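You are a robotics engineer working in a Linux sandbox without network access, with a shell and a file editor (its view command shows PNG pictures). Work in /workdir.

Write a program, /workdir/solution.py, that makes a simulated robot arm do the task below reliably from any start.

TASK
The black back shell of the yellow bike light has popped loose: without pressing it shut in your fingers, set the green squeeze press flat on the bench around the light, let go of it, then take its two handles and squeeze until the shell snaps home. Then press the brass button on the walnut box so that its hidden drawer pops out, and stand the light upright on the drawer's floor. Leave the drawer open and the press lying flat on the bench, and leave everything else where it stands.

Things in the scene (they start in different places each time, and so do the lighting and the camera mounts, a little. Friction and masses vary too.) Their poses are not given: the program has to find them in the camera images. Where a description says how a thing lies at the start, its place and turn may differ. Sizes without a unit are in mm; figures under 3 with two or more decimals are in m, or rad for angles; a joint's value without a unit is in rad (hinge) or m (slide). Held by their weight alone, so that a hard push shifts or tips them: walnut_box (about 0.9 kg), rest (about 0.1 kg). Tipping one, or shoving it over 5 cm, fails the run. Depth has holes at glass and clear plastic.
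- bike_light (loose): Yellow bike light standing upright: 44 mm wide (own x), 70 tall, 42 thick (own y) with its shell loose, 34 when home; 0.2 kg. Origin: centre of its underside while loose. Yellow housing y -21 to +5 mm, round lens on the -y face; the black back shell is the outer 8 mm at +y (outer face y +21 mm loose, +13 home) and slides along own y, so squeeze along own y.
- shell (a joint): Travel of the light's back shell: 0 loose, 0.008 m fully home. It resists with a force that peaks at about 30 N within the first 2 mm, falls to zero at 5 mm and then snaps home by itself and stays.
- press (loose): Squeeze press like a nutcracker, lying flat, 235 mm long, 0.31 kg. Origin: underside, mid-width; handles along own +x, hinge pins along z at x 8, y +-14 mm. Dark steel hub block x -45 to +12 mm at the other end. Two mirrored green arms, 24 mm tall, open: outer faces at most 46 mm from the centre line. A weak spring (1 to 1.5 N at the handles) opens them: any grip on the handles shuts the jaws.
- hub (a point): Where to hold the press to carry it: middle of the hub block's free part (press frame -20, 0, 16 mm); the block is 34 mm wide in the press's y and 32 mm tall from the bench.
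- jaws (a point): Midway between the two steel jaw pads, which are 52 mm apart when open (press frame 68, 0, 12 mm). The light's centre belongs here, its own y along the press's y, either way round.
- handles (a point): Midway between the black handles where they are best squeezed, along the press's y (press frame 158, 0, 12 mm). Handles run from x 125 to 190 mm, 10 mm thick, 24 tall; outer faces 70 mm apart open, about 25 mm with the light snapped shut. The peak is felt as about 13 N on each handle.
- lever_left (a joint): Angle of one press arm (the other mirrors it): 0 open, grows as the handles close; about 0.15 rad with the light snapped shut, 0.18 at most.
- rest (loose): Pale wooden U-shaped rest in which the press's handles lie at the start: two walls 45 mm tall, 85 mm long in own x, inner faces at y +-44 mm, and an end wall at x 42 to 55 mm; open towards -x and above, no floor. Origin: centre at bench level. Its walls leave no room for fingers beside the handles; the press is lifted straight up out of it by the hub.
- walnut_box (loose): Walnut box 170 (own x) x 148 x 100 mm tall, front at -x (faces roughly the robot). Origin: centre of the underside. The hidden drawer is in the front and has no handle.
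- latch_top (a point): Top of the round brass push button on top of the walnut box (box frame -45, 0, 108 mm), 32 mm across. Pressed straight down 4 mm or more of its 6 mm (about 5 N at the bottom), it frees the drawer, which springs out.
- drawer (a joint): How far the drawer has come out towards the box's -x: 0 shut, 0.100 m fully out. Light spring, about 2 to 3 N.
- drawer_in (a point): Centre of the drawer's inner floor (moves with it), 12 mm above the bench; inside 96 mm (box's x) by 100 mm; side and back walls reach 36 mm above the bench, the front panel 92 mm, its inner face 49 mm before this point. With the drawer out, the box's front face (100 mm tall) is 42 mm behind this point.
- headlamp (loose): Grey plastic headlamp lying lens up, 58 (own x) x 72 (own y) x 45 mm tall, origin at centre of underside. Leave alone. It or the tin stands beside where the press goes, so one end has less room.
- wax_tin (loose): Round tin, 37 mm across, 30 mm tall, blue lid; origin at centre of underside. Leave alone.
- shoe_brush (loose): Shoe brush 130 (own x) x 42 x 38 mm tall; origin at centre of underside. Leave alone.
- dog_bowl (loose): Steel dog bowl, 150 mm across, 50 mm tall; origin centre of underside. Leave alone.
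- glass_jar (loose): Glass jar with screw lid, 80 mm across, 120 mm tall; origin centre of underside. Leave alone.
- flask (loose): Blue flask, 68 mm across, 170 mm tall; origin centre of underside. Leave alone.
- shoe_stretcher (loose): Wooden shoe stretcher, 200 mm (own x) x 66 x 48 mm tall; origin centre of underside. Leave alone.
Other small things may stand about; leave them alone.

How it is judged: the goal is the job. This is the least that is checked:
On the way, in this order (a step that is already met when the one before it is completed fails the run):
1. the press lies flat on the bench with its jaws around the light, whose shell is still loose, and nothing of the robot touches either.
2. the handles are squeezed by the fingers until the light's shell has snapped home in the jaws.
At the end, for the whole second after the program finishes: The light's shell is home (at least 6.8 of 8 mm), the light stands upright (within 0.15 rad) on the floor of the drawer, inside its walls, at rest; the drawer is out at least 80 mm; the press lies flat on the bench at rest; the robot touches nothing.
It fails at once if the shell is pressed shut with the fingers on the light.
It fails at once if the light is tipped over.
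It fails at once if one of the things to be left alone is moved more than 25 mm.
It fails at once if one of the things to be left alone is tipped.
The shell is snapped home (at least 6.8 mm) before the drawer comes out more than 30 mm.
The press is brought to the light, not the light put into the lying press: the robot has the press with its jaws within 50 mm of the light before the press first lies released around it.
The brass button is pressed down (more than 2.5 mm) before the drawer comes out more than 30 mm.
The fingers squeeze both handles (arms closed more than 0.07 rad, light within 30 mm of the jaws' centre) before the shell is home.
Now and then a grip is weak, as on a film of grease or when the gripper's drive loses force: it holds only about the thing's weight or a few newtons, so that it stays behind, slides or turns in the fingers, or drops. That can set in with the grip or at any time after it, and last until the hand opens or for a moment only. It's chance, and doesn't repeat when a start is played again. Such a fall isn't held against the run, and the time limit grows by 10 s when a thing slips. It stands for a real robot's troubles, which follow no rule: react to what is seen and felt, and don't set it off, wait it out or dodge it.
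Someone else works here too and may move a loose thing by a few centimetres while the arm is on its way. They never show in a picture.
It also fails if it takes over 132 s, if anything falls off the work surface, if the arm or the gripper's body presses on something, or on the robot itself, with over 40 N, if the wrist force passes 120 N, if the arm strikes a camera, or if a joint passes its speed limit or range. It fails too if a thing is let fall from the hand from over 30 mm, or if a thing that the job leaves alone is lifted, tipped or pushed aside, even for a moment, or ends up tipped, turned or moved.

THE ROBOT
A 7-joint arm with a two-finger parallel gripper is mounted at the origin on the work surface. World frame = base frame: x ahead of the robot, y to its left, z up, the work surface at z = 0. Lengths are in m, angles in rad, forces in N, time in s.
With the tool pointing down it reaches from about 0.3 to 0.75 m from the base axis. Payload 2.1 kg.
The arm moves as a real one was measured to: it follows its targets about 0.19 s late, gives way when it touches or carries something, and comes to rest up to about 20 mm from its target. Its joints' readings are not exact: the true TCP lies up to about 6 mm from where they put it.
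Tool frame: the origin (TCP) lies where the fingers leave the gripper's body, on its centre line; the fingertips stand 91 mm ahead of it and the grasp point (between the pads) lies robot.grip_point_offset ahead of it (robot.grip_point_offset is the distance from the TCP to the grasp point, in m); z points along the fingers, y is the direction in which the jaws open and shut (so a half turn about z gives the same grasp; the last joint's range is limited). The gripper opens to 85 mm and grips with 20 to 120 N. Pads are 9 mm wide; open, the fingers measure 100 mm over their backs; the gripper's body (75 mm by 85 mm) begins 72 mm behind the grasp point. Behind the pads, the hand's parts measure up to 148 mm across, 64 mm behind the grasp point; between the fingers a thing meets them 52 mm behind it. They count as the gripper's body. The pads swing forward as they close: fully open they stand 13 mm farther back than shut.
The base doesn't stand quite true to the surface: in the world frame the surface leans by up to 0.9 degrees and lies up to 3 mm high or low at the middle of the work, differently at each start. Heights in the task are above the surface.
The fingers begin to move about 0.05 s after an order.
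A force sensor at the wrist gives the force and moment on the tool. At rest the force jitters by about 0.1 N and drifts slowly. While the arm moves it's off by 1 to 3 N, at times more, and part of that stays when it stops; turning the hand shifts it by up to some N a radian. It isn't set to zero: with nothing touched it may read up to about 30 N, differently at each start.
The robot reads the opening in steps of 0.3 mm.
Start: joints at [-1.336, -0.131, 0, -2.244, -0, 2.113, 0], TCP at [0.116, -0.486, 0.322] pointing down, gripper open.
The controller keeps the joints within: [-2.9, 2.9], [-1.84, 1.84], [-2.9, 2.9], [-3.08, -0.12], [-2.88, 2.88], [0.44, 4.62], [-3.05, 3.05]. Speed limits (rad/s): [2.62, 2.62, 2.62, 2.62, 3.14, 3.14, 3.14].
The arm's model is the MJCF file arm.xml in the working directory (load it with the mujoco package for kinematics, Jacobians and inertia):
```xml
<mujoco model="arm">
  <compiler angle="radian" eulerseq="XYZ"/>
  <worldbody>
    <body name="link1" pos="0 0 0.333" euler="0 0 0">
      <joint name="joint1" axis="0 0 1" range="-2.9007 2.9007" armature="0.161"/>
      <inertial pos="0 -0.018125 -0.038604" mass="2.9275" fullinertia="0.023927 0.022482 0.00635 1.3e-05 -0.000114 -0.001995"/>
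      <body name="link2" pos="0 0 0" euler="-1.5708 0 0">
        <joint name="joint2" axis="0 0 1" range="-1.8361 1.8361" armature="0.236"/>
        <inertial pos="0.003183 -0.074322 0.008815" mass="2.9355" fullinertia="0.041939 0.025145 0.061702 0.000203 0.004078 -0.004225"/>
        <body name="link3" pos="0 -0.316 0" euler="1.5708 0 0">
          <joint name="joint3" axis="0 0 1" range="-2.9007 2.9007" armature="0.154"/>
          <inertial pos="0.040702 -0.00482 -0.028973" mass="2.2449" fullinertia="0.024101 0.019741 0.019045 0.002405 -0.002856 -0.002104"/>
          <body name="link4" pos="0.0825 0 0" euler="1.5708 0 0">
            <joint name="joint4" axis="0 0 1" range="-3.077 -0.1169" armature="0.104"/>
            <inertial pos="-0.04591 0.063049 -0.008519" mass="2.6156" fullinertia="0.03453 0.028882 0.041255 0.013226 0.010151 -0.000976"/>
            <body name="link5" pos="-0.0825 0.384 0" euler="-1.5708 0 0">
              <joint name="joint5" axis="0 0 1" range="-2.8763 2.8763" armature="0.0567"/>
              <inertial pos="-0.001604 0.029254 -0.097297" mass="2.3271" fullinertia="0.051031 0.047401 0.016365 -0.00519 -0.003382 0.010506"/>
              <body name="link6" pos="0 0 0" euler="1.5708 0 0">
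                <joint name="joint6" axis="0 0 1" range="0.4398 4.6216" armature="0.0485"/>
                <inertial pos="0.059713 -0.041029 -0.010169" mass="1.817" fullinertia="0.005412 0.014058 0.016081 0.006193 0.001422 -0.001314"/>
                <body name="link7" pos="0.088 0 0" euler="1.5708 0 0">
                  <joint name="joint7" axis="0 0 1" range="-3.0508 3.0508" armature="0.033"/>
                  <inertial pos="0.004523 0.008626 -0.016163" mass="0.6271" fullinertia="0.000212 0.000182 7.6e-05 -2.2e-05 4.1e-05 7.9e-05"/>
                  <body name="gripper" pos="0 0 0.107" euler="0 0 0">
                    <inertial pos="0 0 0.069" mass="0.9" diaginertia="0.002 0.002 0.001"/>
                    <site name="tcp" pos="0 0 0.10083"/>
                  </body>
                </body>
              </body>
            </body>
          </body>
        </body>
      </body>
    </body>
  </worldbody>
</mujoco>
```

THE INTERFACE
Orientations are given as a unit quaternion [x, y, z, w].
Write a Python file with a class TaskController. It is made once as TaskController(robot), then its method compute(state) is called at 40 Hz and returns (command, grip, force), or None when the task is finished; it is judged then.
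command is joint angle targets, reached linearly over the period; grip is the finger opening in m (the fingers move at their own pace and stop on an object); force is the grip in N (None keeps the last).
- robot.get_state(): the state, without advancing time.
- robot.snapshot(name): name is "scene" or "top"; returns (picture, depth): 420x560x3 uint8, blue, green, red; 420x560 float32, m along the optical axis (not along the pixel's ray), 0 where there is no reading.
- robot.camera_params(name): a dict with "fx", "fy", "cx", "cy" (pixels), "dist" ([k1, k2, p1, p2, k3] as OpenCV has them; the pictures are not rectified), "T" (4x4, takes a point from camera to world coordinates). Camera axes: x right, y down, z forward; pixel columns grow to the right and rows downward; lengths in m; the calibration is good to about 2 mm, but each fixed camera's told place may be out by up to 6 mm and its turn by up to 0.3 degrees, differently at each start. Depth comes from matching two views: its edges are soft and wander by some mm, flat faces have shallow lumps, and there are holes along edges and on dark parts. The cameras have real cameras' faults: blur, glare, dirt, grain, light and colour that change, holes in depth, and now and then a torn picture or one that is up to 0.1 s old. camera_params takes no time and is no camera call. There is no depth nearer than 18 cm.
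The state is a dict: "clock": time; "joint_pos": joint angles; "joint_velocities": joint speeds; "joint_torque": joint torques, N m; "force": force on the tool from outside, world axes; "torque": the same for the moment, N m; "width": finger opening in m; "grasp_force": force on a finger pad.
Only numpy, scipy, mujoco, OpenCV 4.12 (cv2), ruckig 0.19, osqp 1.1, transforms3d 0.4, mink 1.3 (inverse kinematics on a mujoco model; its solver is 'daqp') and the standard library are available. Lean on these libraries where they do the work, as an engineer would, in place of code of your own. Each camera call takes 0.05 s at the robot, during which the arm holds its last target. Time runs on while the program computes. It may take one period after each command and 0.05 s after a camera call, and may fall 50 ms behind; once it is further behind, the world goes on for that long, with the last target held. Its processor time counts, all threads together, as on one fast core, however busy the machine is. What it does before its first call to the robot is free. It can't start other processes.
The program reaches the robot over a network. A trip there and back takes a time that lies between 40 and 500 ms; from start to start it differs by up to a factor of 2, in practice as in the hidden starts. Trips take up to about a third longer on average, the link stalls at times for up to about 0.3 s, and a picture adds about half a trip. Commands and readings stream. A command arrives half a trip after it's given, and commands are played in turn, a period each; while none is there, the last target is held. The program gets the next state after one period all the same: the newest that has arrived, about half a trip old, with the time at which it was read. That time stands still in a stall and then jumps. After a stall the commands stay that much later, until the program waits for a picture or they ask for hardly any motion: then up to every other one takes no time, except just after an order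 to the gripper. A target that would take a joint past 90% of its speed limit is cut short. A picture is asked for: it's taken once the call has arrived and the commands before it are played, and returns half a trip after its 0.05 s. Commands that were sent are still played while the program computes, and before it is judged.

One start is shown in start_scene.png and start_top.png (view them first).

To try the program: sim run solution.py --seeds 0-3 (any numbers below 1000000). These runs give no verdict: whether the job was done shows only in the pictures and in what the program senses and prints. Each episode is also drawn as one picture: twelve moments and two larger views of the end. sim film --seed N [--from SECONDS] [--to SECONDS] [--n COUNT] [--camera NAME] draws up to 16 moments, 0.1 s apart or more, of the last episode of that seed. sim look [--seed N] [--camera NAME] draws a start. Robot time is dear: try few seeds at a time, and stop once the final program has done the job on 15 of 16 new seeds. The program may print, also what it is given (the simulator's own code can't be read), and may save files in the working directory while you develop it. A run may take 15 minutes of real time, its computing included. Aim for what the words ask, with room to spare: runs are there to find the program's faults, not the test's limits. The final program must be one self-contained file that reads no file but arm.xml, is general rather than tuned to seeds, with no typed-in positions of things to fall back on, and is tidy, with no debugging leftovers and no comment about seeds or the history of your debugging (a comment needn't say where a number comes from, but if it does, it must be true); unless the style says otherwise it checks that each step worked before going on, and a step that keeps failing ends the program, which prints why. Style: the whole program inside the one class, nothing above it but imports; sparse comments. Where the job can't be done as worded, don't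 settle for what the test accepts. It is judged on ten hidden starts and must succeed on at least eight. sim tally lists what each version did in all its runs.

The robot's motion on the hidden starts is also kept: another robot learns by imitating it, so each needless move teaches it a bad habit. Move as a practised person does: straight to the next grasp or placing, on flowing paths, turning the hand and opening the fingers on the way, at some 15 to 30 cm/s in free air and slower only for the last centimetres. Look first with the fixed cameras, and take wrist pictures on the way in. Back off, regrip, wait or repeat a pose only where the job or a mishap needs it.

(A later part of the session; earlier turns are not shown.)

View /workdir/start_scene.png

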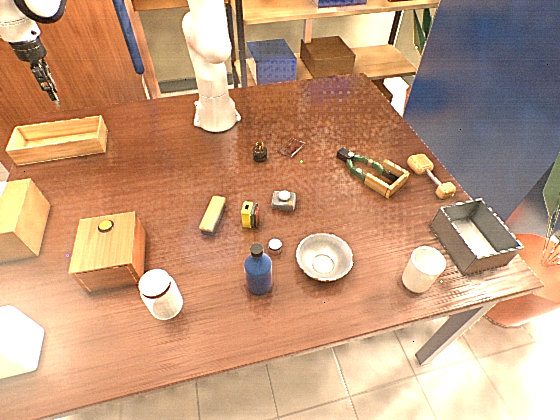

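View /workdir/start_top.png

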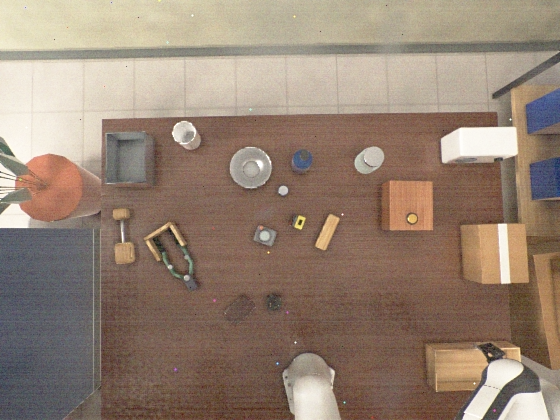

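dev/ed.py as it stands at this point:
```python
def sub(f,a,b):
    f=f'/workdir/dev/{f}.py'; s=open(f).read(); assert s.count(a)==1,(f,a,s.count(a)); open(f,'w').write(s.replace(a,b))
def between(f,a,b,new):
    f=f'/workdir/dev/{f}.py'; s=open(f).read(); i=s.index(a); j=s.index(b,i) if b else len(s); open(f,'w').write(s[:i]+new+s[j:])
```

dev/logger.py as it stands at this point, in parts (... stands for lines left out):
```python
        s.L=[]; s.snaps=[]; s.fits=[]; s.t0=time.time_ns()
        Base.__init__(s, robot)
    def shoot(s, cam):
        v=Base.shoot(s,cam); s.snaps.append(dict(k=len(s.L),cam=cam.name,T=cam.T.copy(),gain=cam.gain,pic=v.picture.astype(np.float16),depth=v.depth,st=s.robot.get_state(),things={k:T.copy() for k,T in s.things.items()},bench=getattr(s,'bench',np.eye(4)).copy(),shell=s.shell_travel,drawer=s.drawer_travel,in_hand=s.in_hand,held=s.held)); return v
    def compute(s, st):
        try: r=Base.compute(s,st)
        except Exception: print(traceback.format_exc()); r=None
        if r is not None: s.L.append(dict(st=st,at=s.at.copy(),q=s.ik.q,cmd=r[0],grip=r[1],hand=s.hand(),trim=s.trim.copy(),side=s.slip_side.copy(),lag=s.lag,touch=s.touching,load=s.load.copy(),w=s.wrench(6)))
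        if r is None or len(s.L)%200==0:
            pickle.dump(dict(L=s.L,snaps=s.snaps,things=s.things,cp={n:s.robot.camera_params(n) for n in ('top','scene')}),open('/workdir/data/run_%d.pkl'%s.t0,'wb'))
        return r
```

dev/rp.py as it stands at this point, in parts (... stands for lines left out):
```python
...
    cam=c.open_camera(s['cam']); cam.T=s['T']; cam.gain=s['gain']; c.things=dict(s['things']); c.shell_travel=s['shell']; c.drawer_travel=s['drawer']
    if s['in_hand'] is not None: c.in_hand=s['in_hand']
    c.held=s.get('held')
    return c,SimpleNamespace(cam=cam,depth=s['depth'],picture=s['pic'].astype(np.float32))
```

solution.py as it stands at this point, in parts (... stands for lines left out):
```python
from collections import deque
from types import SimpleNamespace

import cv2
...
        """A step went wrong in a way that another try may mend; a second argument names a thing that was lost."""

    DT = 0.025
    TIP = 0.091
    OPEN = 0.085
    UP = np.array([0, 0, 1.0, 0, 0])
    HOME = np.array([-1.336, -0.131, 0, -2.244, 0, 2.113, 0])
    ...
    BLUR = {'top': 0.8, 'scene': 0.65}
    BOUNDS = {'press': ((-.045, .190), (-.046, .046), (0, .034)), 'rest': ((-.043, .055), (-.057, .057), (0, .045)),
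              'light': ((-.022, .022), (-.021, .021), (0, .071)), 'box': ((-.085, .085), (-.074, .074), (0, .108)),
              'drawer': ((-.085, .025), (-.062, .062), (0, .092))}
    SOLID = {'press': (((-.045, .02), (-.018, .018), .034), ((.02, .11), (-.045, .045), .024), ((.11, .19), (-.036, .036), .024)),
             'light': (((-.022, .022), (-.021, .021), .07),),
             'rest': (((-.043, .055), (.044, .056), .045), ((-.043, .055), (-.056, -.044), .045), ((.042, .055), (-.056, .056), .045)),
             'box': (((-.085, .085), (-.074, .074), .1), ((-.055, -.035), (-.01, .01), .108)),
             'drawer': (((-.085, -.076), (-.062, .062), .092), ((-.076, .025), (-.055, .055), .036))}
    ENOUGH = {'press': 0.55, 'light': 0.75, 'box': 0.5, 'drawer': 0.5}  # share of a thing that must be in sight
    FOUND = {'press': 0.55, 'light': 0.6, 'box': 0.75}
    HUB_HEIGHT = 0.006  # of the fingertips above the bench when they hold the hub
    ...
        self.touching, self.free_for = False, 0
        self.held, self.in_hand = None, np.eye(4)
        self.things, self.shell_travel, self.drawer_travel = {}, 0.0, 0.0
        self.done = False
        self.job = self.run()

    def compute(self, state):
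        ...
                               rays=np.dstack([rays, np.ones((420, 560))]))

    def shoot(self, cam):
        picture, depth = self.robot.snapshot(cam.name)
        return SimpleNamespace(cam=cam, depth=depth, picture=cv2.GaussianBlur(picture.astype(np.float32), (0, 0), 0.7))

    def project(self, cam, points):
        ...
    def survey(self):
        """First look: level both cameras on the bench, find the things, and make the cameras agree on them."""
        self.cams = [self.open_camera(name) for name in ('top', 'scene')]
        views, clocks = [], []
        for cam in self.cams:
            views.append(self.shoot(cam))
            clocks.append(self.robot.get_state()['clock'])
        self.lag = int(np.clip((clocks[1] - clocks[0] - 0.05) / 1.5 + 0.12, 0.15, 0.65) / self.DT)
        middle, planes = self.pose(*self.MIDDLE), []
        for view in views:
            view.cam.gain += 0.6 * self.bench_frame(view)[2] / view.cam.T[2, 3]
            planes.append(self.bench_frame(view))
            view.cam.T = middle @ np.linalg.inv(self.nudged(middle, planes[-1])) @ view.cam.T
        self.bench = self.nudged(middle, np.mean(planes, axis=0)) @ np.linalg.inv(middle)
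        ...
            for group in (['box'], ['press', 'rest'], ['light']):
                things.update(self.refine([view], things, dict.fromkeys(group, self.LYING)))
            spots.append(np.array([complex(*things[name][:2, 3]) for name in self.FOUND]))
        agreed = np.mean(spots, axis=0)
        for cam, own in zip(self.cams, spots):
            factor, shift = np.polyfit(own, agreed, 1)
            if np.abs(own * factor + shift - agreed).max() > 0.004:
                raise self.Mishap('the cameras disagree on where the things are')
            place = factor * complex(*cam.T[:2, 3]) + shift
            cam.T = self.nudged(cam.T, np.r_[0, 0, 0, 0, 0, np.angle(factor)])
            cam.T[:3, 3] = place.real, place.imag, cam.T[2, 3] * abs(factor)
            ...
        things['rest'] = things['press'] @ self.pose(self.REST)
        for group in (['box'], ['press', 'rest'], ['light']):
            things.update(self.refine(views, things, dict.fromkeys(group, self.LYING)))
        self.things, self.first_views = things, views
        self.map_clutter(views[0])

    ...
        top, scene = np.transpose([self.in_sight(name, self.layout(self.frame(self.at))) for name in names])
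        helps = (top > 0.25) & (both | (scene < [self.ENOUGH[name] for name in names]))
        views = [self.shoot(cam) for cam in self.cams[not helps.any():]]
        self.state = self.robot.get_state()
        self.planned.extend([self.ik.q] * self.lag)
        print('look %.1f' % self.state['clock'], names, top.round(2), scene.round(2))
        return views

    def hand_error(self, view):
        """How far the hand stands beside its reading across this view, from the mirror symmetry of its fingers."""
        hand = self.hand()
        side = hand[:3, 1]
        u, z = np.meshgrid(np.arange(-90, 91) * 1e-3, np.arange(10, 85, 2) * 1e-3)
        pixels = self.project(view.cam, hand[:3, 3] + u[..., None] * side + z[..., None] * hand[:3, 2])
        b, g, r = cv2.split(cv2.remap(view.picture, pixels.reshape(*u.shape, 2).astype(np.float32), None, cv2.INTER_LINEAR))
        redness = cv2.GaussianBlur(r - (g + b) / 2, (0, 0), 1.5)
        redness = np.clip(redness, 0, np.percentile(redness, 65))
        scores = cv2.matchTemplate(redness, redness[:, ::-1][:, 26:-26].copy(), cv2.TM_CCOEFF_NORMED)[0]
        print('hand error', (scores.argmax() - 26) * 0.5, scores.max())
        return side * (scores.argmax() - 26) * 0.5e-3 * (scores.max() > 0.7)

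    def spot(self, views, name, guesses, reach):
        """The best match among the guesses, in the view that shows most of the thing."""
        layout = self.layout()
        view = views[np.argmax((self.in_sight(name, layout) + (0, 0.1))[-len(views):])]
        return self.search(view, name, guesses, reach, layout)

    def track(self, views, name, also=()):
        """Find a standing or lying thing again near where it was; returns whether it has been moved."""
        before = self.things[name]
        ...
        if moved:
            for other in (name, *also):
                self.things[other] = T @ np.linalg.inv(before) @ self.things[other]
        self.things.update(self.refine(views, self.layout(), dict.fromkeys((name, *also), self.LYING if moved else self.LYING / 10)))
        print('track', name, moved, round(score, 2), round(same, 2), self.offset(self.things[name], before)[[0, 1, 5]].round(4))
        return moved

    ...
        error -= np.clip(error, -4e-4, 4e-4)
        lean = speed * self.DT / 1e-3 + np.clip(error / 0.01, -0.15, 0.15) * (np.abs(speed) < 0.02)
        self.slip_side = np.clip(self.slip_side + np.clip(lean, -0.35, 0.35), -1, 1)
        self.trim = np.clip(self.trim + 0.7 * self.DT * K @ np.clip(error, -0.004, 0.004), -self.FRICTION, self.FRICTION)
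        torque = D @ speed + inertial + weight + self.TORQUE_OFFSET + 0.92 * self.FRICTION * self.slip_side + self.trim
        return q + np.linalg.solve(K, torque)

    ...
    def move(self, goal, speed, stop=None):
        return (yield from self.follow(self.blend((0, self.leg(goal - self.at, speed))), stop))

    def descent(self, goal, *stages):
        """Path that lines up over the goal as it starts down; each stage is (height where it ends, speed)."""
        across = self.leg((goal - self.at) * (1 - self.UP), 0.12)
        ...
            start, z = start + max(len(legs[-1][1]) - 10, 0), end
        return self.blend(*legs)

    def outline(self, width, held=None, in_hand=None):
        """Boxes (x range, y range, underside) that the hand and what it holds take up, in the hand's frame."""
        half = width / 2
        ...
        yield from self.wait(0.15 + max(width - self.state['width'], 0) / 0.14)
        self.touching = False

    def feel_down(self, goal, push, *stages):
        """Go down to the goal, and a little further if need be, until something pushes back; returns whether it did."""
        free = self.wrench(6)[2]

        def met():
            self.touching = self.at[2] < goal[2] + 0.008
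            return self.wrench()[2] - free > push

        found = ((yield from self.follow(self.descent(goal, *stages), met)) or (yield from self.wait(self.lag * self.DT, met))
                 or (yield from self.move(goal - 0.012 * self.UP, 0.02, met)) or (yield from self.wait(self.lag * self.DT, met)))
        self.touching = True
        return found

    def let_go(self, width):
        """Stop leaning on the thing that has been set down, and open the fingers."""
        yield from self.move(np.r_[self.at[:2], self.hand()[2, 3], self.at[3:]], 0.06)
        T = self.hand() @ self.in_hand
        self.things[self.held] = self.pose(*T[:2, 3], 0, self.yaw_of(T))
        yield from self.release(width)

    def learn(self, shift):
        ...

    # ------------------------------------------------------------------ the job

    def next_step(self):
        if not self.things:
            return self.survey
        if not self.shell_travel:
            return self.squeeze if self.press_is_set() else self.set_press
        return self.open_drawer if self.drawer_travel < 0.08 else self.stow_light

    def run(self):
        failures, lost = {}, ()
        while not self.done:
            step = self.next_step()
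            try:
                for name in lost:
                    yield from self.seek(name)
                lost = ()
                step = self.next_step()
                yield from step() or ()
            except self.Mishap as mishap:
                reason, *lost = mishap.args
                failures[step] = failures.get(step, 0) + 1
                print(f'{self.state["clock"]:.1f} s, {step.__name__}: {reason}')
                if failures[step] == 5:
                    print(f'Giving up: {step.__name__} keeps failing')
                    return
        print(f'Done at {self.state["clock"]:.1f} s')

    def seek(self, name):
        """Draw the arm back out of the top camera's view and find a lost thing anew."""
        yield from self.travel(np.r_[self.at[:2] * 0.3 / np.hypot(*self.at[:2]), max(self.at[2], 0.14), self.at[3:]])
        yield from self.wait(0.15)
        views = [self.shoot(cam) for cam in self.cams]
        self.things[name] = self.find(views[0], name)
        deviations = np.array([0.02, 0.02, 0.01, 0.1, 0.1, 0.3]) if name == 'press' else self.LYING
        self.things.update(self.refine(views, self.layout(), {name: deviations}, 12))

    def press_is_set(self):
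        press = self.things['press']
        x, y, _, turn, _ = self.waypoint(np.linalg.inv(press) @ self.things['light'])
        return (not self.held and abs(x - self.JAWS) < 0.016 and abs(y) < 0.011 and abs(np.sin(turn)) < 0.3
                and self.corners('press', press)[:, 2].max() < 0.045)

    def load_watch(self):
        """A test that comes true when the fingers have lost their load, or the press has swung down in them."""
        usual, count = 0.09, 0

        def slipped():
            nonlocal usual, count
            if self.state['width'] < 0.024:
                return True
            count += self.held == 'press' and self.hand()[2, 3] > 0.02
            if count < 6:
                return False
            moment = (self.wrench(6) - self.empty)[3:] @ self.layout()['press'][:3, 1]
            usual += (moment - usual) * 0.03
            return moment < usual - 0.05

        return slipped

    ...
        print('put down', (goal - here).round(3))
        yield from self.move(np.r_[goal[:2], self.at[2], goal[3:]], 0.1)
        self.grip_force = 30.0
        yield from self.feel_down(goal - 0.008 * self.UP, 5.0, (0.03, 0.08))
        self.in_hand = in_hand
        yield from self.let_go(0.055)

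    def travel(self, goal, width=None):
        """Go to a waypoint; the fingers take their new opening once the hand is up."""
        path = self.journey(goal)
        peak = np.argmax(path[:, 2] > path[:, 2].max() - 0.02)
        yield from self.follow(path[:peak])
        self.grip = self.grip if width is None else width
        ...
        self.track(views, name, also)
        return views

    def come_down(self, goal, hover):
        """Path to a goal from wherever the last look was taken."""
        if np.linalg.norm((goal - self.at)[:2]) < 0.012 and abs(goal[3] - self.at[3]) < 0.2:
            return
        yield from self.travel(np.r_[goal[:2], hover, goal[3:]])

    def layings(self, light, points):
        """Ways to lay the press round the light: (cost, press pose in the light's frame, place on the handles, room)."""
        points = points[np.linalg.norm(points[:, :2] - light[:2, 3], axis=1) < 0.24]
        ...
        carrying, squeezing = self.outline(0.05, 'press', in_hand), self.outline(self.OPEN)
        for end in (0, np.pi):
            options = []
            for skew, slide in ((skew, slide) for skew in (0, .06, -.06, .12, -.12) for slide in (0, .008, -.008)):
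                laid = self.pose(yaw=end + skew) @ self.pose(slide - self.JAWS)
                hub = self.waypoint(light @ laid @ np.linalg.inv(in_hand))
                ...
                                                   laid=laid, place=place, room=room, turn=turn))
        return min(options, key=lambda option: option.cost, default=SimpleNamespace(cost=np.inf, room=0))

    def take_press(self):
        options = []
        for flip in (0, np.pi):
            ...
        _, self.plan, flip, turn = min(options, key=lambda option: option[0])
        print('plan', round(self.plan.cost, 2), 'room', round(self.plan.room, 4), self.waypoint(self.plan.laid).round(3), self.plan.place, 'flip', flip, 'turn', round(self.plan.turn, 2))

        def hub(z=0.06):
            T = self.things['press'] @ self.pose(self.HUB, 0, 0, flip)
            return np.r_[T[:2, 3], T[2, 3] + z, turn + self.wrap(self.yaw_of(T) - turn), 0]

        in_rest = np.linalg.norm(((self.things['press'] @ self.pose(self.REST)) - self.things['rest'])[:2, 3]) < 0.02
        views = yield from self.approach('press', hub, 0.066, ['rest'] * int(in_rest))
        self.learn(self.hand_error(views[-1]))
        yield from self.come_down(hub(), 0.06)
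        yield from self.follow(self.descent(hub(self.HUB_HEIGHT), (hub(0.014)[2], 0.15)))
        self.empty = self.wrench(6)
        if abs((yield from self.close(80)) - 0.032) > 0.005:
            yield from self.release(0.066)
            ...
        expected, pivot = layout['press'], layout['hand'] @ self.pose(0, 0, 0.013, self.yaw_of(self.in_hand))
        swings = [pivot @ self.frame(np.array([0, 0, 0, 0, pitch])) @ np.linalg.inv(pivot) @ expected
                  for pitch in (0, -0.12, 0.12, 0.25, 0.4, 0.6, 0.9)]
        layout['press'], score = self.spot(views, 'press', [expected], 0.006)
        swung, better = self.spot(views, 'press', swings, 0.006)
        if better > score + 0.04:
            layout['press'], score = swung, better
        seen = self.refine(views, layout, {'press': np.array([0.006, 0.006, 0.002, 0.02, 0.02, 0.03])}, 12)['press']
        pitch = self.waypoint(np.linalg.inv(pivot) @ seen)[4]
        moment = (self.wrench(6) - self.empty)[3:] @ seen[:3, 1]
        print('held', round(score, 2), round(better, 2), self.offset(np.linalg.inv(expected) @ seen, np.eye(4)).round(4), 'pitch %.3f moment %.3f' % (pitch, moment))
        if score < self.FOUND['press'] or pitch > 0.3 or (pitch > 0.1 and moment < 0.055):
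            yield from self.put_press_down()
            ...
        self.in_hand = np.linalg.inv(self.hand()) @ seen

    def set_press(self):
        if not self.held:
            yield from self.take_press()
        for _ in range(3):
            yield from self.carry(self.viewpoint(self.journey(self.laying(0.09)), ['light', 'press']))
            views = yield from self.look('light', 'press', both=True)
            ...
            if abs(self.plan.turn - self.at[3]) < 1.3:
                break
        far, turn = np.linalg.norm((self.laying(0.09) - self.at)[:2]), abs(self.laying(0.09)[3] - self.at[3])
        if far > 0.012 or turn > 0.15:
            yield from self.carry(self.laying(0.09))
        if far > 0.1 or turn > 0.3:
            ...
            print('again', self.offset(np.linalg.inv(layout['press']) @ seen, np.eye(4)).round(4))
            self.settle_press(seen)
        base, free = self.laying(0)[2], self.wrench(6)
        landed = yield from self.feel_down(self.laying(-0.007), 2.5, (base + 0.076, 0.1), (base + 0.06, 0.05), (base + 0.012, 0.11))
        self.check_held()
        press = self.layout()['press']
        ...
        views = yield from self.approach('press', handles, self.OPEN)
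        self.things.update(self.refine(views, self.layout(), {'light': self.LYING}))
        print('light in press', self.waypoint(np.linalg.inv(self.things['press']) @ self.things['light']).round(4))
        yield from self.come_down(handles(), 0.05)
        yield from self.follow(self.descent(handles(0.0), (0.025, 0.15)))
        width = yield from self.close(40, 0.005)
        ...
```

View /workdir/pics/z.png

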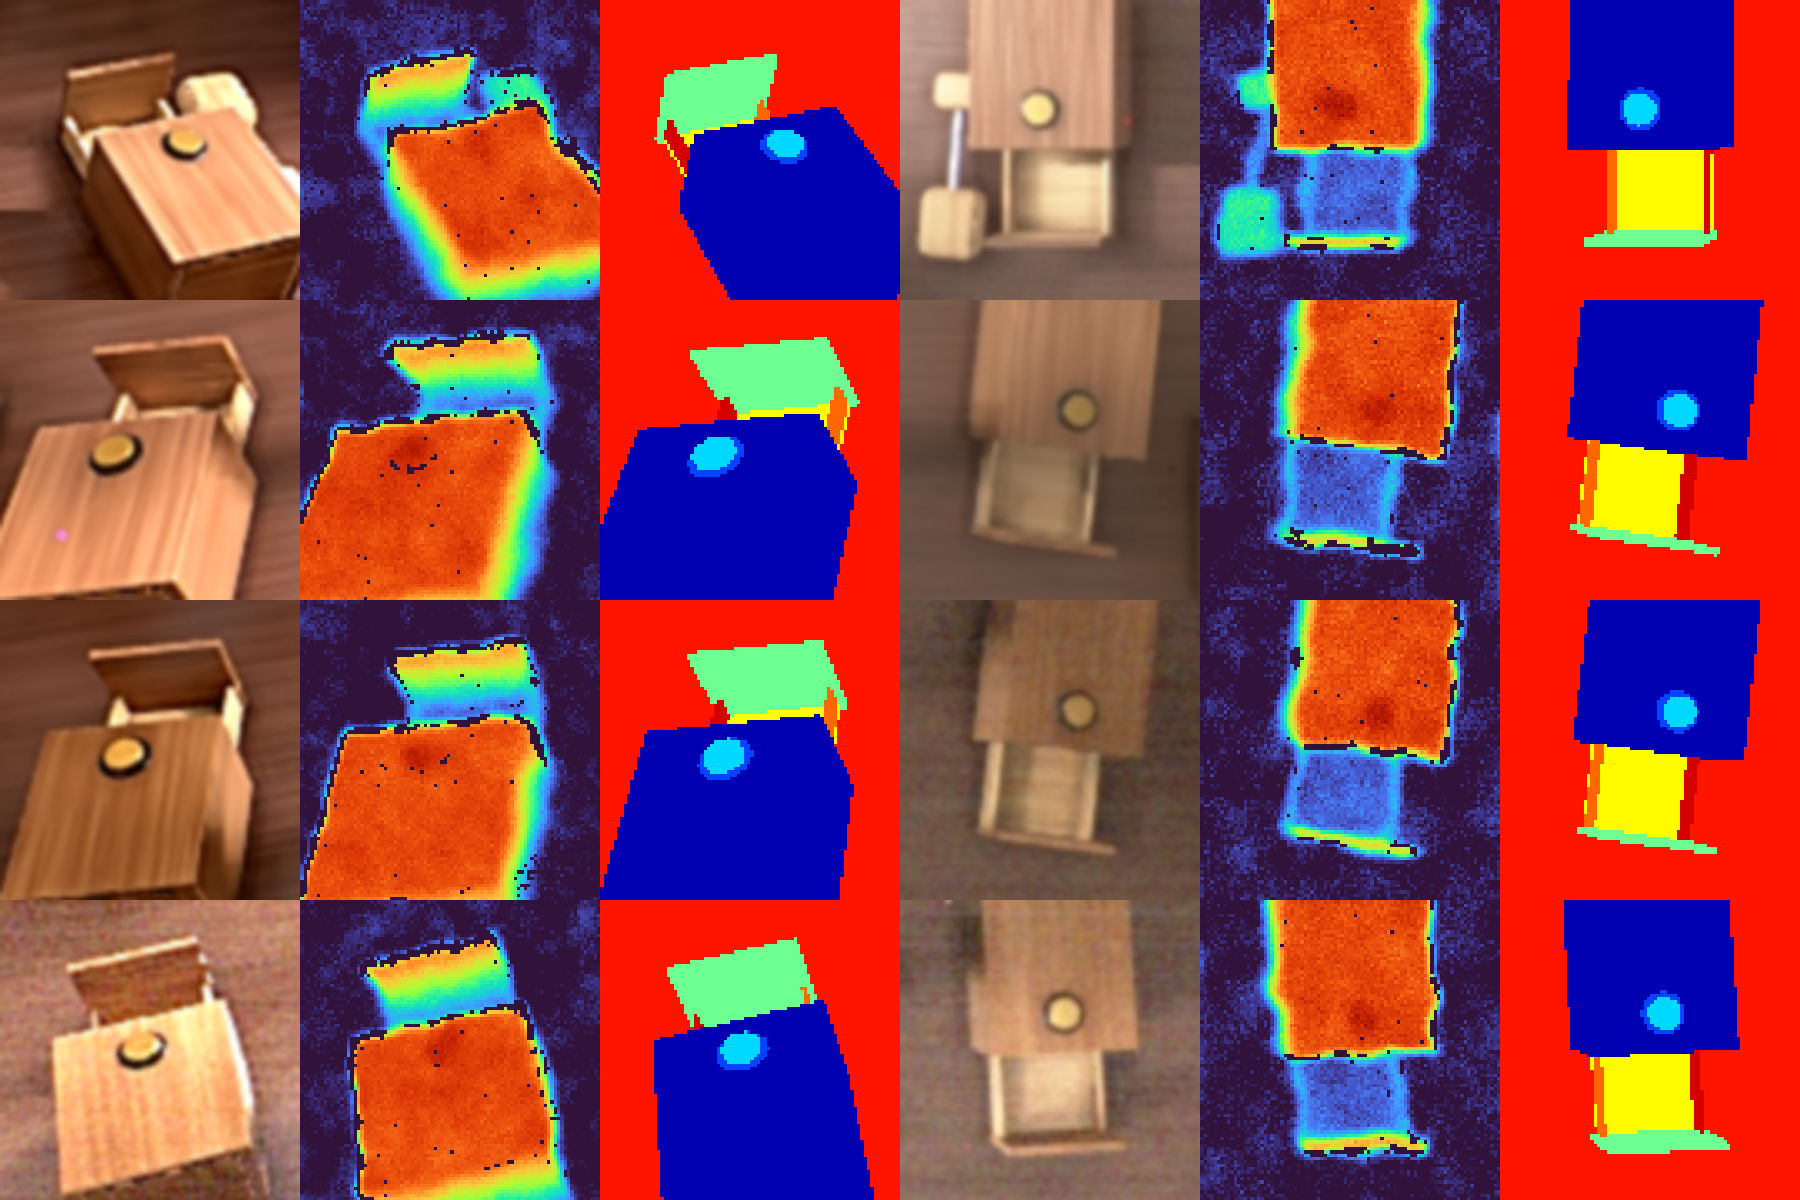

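```bash
cd /workdir/dev; export OMP_NUM_THREADS=1 OPENBLAS_NUM_THREADS=1; python - <<'E'
from ed import *
sub('const',"    TIP = 0.091\n","    TIP = 0.091 + 0.004  # the fingertips reach the bench about 4 mm sooner than the joints say\n")
sub('const',"        self.done = False\n","        self.handled, self.trips = set(), []\n")
sub('const',", 'box': 0.5, 'drawer': 0.5}",", 'box': 0.5}")
sub('const',""",
              'drawer': ((-.085, .025), (-.062, .062), (0, .092))}""","}")
sub('vision',"""        picture, depth = self.robot.snapshot(cam.name)
""","""        asked = self.robot.get_state()['clock']
        picture, depth = self.robot.snapshot(cam.name)
        self.state = self.robot.get_state()
        # A picture takes a trip and a half, which tells how late the readings answer the commands.
        if asked > 0.1 or cam.name == 'scene':
            self.trips.append((self.state['clock'] - asked - 0.05) / 1.5)
            self.lag = int(np.clip(np.percentile(self.trips, 30) + 0.12, 0.15, 0.7) / self.DT)
            self.planned.extend([self.ik.q] * self.lag)
""")
between('see',"        views, clocks = [], []","        middle, planes","        self.first_views = views = [self.shoot(cam) for cam in self.cams]\n")
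sub('see',"""        self.state = self.robot.get_state()
        self.planned.extend([self.ik.q] * self.lag)
""","")
sub('see',"self.things, self.first_views = things, views","self.things = things")
sub('see',"""        agreed = np.mean(spots, axis=0)
""","""        trust = np.array([self.in_sight(name, things).min() for name in self.FOUND]) ** 2 + 1e-3
        mapped = np.polyval(np.polyfit(*spots, 1, w=trust), spots[0])
        if (np.abs(mapped - spots[1]) * trust).max() > 0.004:
            raise self.Mishap('the cameras disagree on where the things are')
        spots[1] = mapped
        agreed = np.mean(spots, axis=0)
""")
sub('see',"""            if np.abs(own * factor + shift - agreed).max() > 0.004:
                raise self.Mishap('the cameras disagree on where the things are')
""","")
between('see',"    def hand_error","    def spot","""    def hand_error(self, view):
        \"\"\"How far the open hand stands beside its reading, from the mirror symmetry of its fingers seen face on.\"\"\"
        hand = self.hand()
        y, z = np.meshgrid(np.arange(-90, 91) * 1e-3, np.arange(6, 81, 2) * 1e-3)
        pixels = self.project(view.cam, self.apply(hand, np.dstack([0 * y, y, z]))).reshape(*y.shape, 2)
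        b, g, r = cv2.split(cv2.remap(view.picture, pixels.astype(np.float32), None, cv2.INTER_LINEAR))
        redness = cv2.GaussianBlur(r - (g + b) / 2, (0, 0), 1.5)
        redness = np.clip(redness, 0, np.percentile(redness, 65))
        scores = cv2.matchTemplate(redness, redness[:, -29:27:-1].copy(), cv2.TM_CCOEFF_NORMED)[0]
        facing = abs(np.cos(np.arctan2(*(view.cam.T - hand)[1::-1, 3]) - self.yaw_of(hand)))
        print('hand error', (scores.argmax() - 28) * 0.5, scores.max(), round(facing, 2))
        return hand[:3, 1] * (scores.argmax() - 28) * 0.5e-3 * facing * (scores.max() > 0.7 and facing > 0.55)

    def drawer_out(self, view):
        \"\"\"The drawer's travel, from the depth of its front panel's inner face.\"\"\"
        x, y, z = self.apply(np.linalg.inv(self.things['box']), self.cloud(view).reshape(-1, 3)).T
        panel = x[(x > -0.21) & (x < -0.1) & (np.abs(y) < 0.045) & (z > 0.045) & (z < 0.08)]
        return -np.median(panel) - 0.076 if len(panel) > 30 else 0.0

""")
sub('see',"""        self.things.update(self.refine(views, self.layout(), dict.fromkeys((name, *also), self.LYING if moved else self.LYING / 10)))
""","""        moved |= name in self.handled
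        self.handled.discard(name)
        deviations = self.LYING if moved else self.LYING / 10
        self.things.update(self.refine(views, self.layout(), dict.fromkeys((name, *also), deviations)))
""")
sub('motion',"""        self.trim = np.clip(self.trim + 0.7 * self.DT * K @ np.clip(error, -0.004, 0.004), -self.FRICTION, self.FRICTION)
""","""        if np.ptp(past, axis=0).max() < 0.04:
            self.trim = np.clip(self.trim + 0.7 * self.DT * K @ np.clip(error, -0.003, 0.003), -0.5, 0.5)
""")
between('motion',"    def descent(","    def outline","""    def descent(self, goal, hover, *stages):
        \"\"\"Path that lines up over the goal as it starts down; each stage is (height where it ends, speed).\"\"\"
        if self.far_from(goal):
            across = self.journey(np.r_[goal[:2], hover, goal[3:]]) - self.at
        else:
            across = self.leg((goal - self.at) * (1 - self.UP), 0.12)
        legs, start, z = [(0, across)], max(len(across) - 9, 0), self.at[2] + across[-1, 2]
        for end, speed in (*stages, (goal[2], 0.035)):
            end = min(max(end, goal[2]), z)
            legs.append((start, self.leg(self.UP * (end - z), speed)))
            start, z = start + max(len(legs[-1][1]) - 10, 0), end
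        return self.blend(*legs)

    def far_from(self, goal):
        return np.linalg.norm((goal - self.at)[:2]) > 0.014 or abs(goal[3] - self.at[3]) > 0.15

""")
sub('motion',"def feel_down(self, goal, push, *stages):","def feel_down(self, path, push):")
sub('motion',"Go down to the goal, and a little further if need be,","Go down the path, and a little further if need be,")
sub('motion',"        free = self.wrench(6)[2]\n","        free, goal = self.wrench(6)[2], path[-1]\n")
sub('motion',"self.follow(self.descent(goal, *stages), met)","self.follow(path, met)")
sub('motion',"    def let_go(self, width):","""    def reach_down(self, path, name):
        \"\"\"Bring the open fingers down round a thing, unless they land on something.\"\"\"
        free = self.wrench(6)[2]
        if (yield from self.follow(path, lambda: self.wrench()[2] - free > 5 and self.hand()[2, 3] > path[-1, 2] + 0.004)):
            raise self.Mishap(f'a finger came down on something at the {name}')

    def let_go(self, width, floor=0.0):""")
sub('motion',"""self.pose(*T[:2, 3], 0, self.yaw_of(T))
""","""self.pose(*T[:2, 3], floor, self.yaw_of(T))
        self.handled.add(self.held)
""")
between('task',"    def next_step","    def load_watch","""    def next_step(self):
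        if not self.things:
            return self.survey
        if not self.shell_travel:
            return self.squeeze if self.press_is_set() else self.set_press
        if not self.drawer_travel:
            return self.open_drawer
        return self.stow_light if self.held or not self.in_drawer(self.things['light']) else None

    def run(self):
        failures, lost, step = Counter(), (), self.survey
        while step:
            try:
                for name in lost:
                    yield from self.seek(name)
                lost = ()
                while step := self.next_step():
                    yield from step() or ()
            except self.Mishap as mishap:
                reason, *lost = mishap.args
                print(f'{self.state["clock"]:.1f} s, {step.__name__}: {reason}')
                failures[step] += 1
                if failures[step] == 5:
                    print(f'Giving up: {step.__name__} keeps failing')
                    return
        print(f'Done at {self.state["clock"]:.1f} s')

    def seek(self, name):
        \"\"\"Draw the arm back out of the top camera's view and find a lost thing anew.\"\"\"
        yield from self.travel(np.r_[self.at[:2] * 0.3 / np.hypot(*self.at[:2]), max(self.at[2], 0.14), self.at[3:]])
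        yield from self.wait(0.15)
        views = [self.shoot(cam) for cam in self.cams]
        T = self.find(views[0], name)
        if name == 'light':
            top = self.cloud(views[0], self.window(views[0].cam, self.apply(T, (0, -0.006, 0.07)), 2))[..., 2]
            if not np.nanmedian(top) > 0.057:
                raise self.Mishap('the light is not standing', name)
            T[2, 3] = self.FLOOR * self.in_drawer(T)
        deviations = np.array([0.02, 0.02, 0.01, 0.1, 0.1, 0.3]) if name == 'press' else self.LYING
        self.things.update(self.refine(views, {**self.layout(), name: T}, {name: deviations}, 12))
        self.handled.add(name)
        print('seek', name, self.waypoint(self.things[name]).round(3))

    def press_is_set(self):
        press = self.things['press']
        x, y, _, turn, _ = self.waypoint(np.linalg.inv(press) @ self.things['light'])
        return (not self.held and abs(x - self.JAWS) < 0.017 and abs(y) < 0.011 and abs(np.sin(turn)) < 0.3
                and self.corners('press', press)[:, 2].max() < 0.05)

    def drawer_floor(self):
        return self.things['box'] @ self.pose(-0.030 - self.drawer_travel, 0, self.FLOOR)

    def in_drawer(self, light):
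        return bool(self.drawer_travel) and np.abs((np.linalg.inv(self.drawer_floor()) @ light)[:2, 3]).max() < 0.036

""")
sub('head',"import deque","import Counter, deque")
sub('const',"    LYING =","    FLOOR = 0.012  # of the drawer\n    LYING =")
between('task',"        usual, count = 0.09, 0","    def carry","""        usual, count = 0.09 if self.hand()[2, 3] < 0.02 else None, 0

        def slipped():
            nonlocal usual, count
            if self.state['width'] < 0.024:
                return True
            count += self.held == 'press' and self.hand()[2, 3] > 0.02
            if count < 6:
                return False
            # The sensor's zero wanders as the hand turns, so only a quick fall of the press's moment counts.
            moment = self.press_moment()
            usual = moment if usual is None else usual + 0.05 * (moment - usual)
            return moment < usual - 0.045

        return slipped

    def press_moment(self):
        return (self.wrench(6) - self.empty)[3:] @ self.layout()['press'][:3, 1]

""")
sub('task',"        moment = (self.wrench(6) - self.empty)[3:] @ seen[:3, 1]\n","        moment = self.press_moment()\n")
sub('task',"[expected], 0.006)","[expected], 0.012)")
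sub('task',"swings, 0.006)","swings, 0.012)")
sub('task',"self.feel_down(goal - 0.008 * self.UP, 5.0, (0.03, 0.08))","self.feel_down(self.descent(goal - 0.008 * self.UP, self.at[2], (0.03, 0.08)), 5.0)")
between('task',"    def come_down","    def layings","")
sub('task',"def layings(self, light, points):","def layings(self, light, points, skews=(0, .06, -.06, .12, -.12), slides=(0, .008, -.008)):")
sub('task',"((skew, slide) for skew in (0, .06, -.06, .12, -.12) for slide in (0, .008, -.008))","product(skews, slides)")
sub('head',"from types","from itertools import product\nfrom types")
sub('task',"""        yield from self.come_down(hub(), 0.06)
        yield from self.follow(self.descent(hub(self.HUB_HEIGHT), (hub(0.014)[2], 0.15)))
""","""        yield from self.reach_down(self.descent(hub(self.HUB_HEIGHT), hub()[2], (hub(0.014)[2], 0.13)), 'hub')
""")
sub('task',"""
        def hub(z=0.06):""","""        if self.plan.room < 0.004:
            yield from self.make_room()
            return

        def hub(z=0.06):""")
sub('task',"""        if not self.held:
            yield from self.take_press()
""","""        if self.held == 'light':
            yield from self.make_room()
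        while not self.held:
            yield from self.take_press()
""")
sub('task',"if far > 0.012 or turn > 0.15:","if self.far_from(self.laying(0.09)):")
sub('task',"self.feel_down(self.laying(-0.007), 2.5, (base + 0.076, 0.1), (base + 0.06, 0.05), (base + 0.012, 0.11))","""self.feel_down(self.descent(self.laying(-0.007), base + 0.09, (base + 0.076, 0.1),
                                                        (base + 0.06, 0.05), (base + 0.012, 0.11)), 2.5)""")
sub('task',"    def take_press(self):","""    def make_room(self):
        \"\"\"Where the press cannot lie round the light, shift the light a little, held by its yellow sides.\"\"\"
        points, press = self.obstacles(['press', 'light']), self.things['press'] @ self.pose(self.JAWS)
        shifts = sorted(product(np.arange(-5, 6) * 0.015, np.arange(-5, 6) * 0.015, (0, .3, -.3, .6, -.6)),
                        key=lambda shift: np.hypot(*shift[:2]) + 0.06 * abs(shift[2]))
        places = (self.things['light'] @ self.pose(x, y, 0, turn) for x, y, turn in shifts)
        place = next((T for T in places if np.linalg.norm((T - press)[:2, 3]) > 0.17
                      and min(option[0] for option in self.layings(T, points, [0], [0])) < 0.1), None)
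        if place is None or self.shifts == 3:
            raise self.Mishap('there is no room for the press near the light')
        self.shifts += 1
        print('The press has no room round the light; shifting the light first')
        if not self.held:
            yield from self.take_light(np.pi / 2)
        goal = self.waypoint(place @ np.linalg.inv(self.in_hand))
        goal[3] = self.at[3] + self.wrap(goal[3] - self.at[3])
        yield from self.carry(goal + 0.015 * self.UP)
        yield from self.stand_light(goal, 0.0)

    def take_press(self):""")
sub('const',"self.handled, self.trips = set(), []","self.handled, self.trips, self.shifts = set(), [], 0")
between('task',"        yield from self.come_down(handles()",None,"""        if not self.press_is_set():
            raise self.Mishap('the light is not in the jaws')
        yield from self.reach_down(self.descent(handles(0.0), 0.05, (0.022, 0.12)), 'handles')
        width = yield from self.close(40, 0.005)
        print('squeezed', width)
        yield from self.release(0.08)
        self.handled |= {'press', 'light'}
        # With the shell home the arms have turned about 0.15 rad, with it loose less than 0.1.
        if not 0.125 < (0.070 - width) / 2 / (self.plan.place - 0.008) < 0.2:
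            raise self.Mishap('the shell did not snap')
        self.shell_travel = 0.008

    def open_drawer(self):
        def button(z=0.13):
            x, y, _ = self.apply(self.things['box'], (-0.045, 0, 0))
            return np.r_[x, y, z, np.clip(self.at[3], np.arctan2(y, x) - 2.8, np.arctan2(y, x) + 2.8), 0]

        yield from self.approach('box', button, 0.0)
        pushed = yield from self.feel_down(self.descent(button(0.085), 0.13, (0.108, 0.1)), 6.5)
        print('button', pushed, self.hand()[2, 3].round(4))
        if not pushed:
            raise self.Mishap('the button was not felt')
        self.drawer_travel = 0.1

    def take_light(self, across):
        \"\"\"Grip the light along its y, or along its x if `across` is a quarter turn.\"\"\"
        spot = self.pose(0, -0.004, 0, across)

        def light(z=0.09):
            return self.over(self.things['light'] @ spot, z)

        views = yield from self.approach('light', light, 0.07 if across else 0.06)
        if self.drawer_travel:
            print('drawer', self.drawer_out(views[-1]))
        if self.drawer_travel and self.drawer_out(views[-1]) < 0.08:
            self.drawer_travel = 0.0
            raise self.Mishap('the drawer is not out')
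        yield from self.reach_down(self.descent(light(0.032), 0.09, (0.04, 0.11)), 'light')
        width = yield from self.close(50)
        print('light width', width)
        if abs(width - (0.041 if across else 0.031)) > 0.005:
            yield from self.release(0.07)
            raise self.Mishap('the light was missed', 'light')
        turn = np.round(self.wrap(self.yaw_of(self.things['light'] @ spot) - self.at[3]) / np.pi) * np.pi
        self.in_hand = self.pose(0, 0, -self.hand()[2, 3], turn) @ np.linalg.inv(spot)
        self.held, self.touching, self.load = 'light', False, np.array([0.2, 0, 0])

    def stand_light(self, goal, floor):
        landed = yield from self.feel_down(self.descent(goal - 0.006 * self.UP, self.at[2], (goal[2] + 0.012, 0.1)), 2.0)
        self.check_held()
        print('landed', landed, self.layout()['light'][2, 3].round(4))
        if not landed:
            raise self.Mishap('the light was not felt to land')
        yield from self.let_go(self.state['width'] + 0.024, floor)

    def stow_light(self):
        def floor(z=0.0):
            return self.over(self.drawer_floor(), self.FLOOR - self.in_hand[2, 3] + z)

        if not self.held:
            yield from self.take_light(0)
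        yield from self.carry(floor(0.045))
        self.track((yield from self.look('box')), 'box')
        yield from self.stand_light(floor(), self.FLOOR)
        yield from self.move(np.r_[self.at[:2], 0.115, self.at[3:]], 0.2)
        views = yield from self.look('box')
        light, score = self.search(views[-1], 'light', [self.things['light']], 0.012, self.layout())
        print('final', round(score, 2), (light - self.things['light'])[:2, 3].round(4), self.drawer_out(views[-1]))
        if score < 0.4:
            raise self.Mishap('the light is not seen standing in the drawer', 'light')
""")
sub('task',"""        path = self.journey(goal)
        peak""","""        path, self.touching = self.journey(goal), False
        peak""")
sub('logger',"pic=v.picture.astype(np.float16),depth=v.depth","pic=np.clip(v.picture+.5,0,255).astype(np.uint8),depth=v.depth.astype(np.float16)")
sub('logger',"if r is None or len(s.L)%200==0:","if r is None or len(s.L)%1700==0:")
sub('rp',"depth=s['depth']","depth=s['depth'].astype(np.float32)")
E
cd ..; cat > dev/go.sh <<'E'
cd /workdir; cat dev/{head,const,vision,see,motion,task}.py > solution.py; cat solution.py dev/logger.py $EXTRA > dev/dbg.py
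for s in "$@"; do sim run dev/dbg.py --seeds $s | grep -v -e '^1 run' -e printed: | sed 's/peaks.*limit)://' | head -70; mv data/run_*.pkl data/r$s.pkl; done
E
bash dev/go.sh 0 13 10
```

```text
seed 0: ran (39.08 s, 2.15 s of it while the program computed)
   {'wrist_N': 12.4, 'joint_speed': 0.53}
    plan 1.87 room 0.0198 [ 0.068 -0.     0.     3.142 -0.   ] 0.158 flip 3.141592653589793 turn 0.01
    look 4.5 ('press',) [0.75] [0.83]
    track press False 0.8 0.8 [ 0.0002 -0.0007  0.007 ]
    hand error -4.5 0.7592 0.93
    look 10.2 ('press',) [0.03] [0.67]
    held 0.78 0.69 [ 0.0117  0.0046 -0.0001  0.0002 -0.0181 -0.0019] pitch -0.017 moment -0.004
    look 11.5 ('light', 'press') [0.   0.02] [0.98 0.65]
    held 0.77 0.69 [-0.0002  0.0002 -0.0001  0.0223  0.0029  0.0019] pitch -0.014 moment 0.009
    track light False 0.96 0.96 [-0.0004  0.     -0.0052]
    look 13.5 ('press',) [0.] [0.11]
    again [-0.0023 -0.0021 -0.0001  0.0001 -0.0004 -0.0001]
    landed True 0.0012
    look 18.7 ('press',) [0.72] [1.]
    track press True 0.8 0.8 [-0.0004  0.0011  0.0006]
    light in press [ 6.7800e-02  5.0000e-04  0.0000e+00 -3.1213e+00  0.0000e+00]
    squeezed 0.024984
    look 24.2 ('box',) [0.05] [0.93]
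    track box False 0.95 0.95 [ 0.0002 -0.0006 -0.0013]
    button True 0.1004
    look 28.6 ('light',) [0.] [0.96]
    track light True 0.96 0.96 [ 0.      0.0045 -0.0092]
    drawer 0.10157722038616081
    light width 0.030188999999999997
    look 33.9 ('box',) [0.61] [0.94]
    track box False 0.94 0.94 [ 0.0009  0.0002 -0.003 ]
    landed True 0.0103
    look 37.6 ('box',) [0.59] [0.94]
    final 0.79 [-0.0086 -0.0005] 0.1008547682342369
    Done at 37.6 s
seed 0 drawn, picture: /workdir/pics/film_36_0.png
seed 13: ran (36.24 s, 1.75 s of it while the program computed)
   {'wrist_N': 13.22, 'joint_speed': 0.59}; upsets: ['walnut_box was moved 32 mm at 15.4 s']
    plan 0.8 room 0.0202 [ 0.068 -0.     0.     3.142 -0.   ] 0.158 flip 0 turn -1.38
    look 5.8 ('press',) [0.57] [0.88]
    track press False 0.8 0.8 [ 0.0004 -0.0001 -0.0026]
    hand error 0.5 0.9094127 0.95
    look 10.8 ('light', 'press') [0.88 0.57] [0.59 0.96]
    held 0.84 0.79 [ 0.0016 -0.0002  0.0019 -0.0095  0.0084 -0.0016] pitch 0.010 moment 0.144
    track light False 0.84 0.83 [-0.0003 -0.0003  0.018 ]
    landed True 0.0018
    look 16.2 ('press',) [0.73] [0.77]
    track press True 0.75 0.75 [-0.0046 -0.0009  0.0234]
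    light in press [ 6.6900e-02 -3.0000e-04  0.0000e+00  3.0852e+00 -0.0000e+00]
    squeezed 0.026025
    look 21.4 ('box',) [0.53] [0.99]
    track box True 0.97 0.89 [-0.0172 -0.0269  0.0003]
    button True 0.1008
    look 26.1 ('light',) [0.02] [0.73]
    track light True 0.9 0.9 [-0.0036 -0.0008  0.0002]
    drawer 0.10241015062114785
    light width 0.030188999999999997
    look 31.2 ('box',) [0.93] [0.96]
    track box False 0.98 0.98 [ 0.0002 -0.0002 -0.0011]
    landed True 0.0118
    look 34.8 ('box',) [0.93] [0.96]
    final 0.69 [-0.0028  0.006 ] 0.09936673638500744
    Done at 34.8 s
seed 13 drawn, picture: /workdir/pics/film_37_13.png
seed 10: ran (40.12 s, 1.97 s of it while the program computed)
   {'wrist_N': 13.73, 'joint_speed': 0.3}
    plan 0.98 room 0.0252 [-0.068  0.     0.     0.    -0.   ] 0.158 flip 0 turn -1.76
    look 6.4 ('press',) [0.51] [0.88]
    track press False 0.78 0.78 [-0.0003 -0.0001  0.0008]
    hand error 2.0 0.8139317 0.94
    look 12.0 ('light', 'press') [0.75 0.51] [0.63 0.95]
    held 0.81 0.78 [ 0.0025 -0.0028  0.0007 -0.0182 -0.0015  0.0171] pitch 0.001 moment 0.269
    track light False 0.92 0.92 [ 0.0004  0.0001 -0.0034]
    look 14.2 ('press',) [0.42] [0.94]
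    again [-0.0003 -0.0004 -0.0002 -0.0024 -0.0009  0.0005]
    landed True 0.0012
    look 19.5 ('press',) [0.95] [0.81]
    track press True 0.75 0.75 [-0.0001 -0.001  -0.0045]
    light in press [ 0.0677 -0.0017 -0.      0.0106 -0.    ]
    squeezed 0.026025
    look 24.9 ('box',) [0.54] [0.98]
    track box False 0.97 0.97 [ 0.0001 -0.0005 -0.0021]
    button True 0.1027
    look 29.4 ('light',) [0.] [0.78]
    track light True 0.93 0.93 [0.0049 0.0003 0.0278]
    drawer 0.1012312673514248
    light width 0.030188999999999997
    look 34.8 ('box',) [1.] [0.99]
    track box False 0.97 0.97 [-0.      0.0003 -0.0002]
    landed True 0.0132
    look 38.6 ('box',) [1.] [0.99]
    final 0.81 [-0.0065  0.0056] 0.09803847863905406
    Done at 38.6 s
seed 10 drawn, picture: /workdir/pics/film_38_10.png
```

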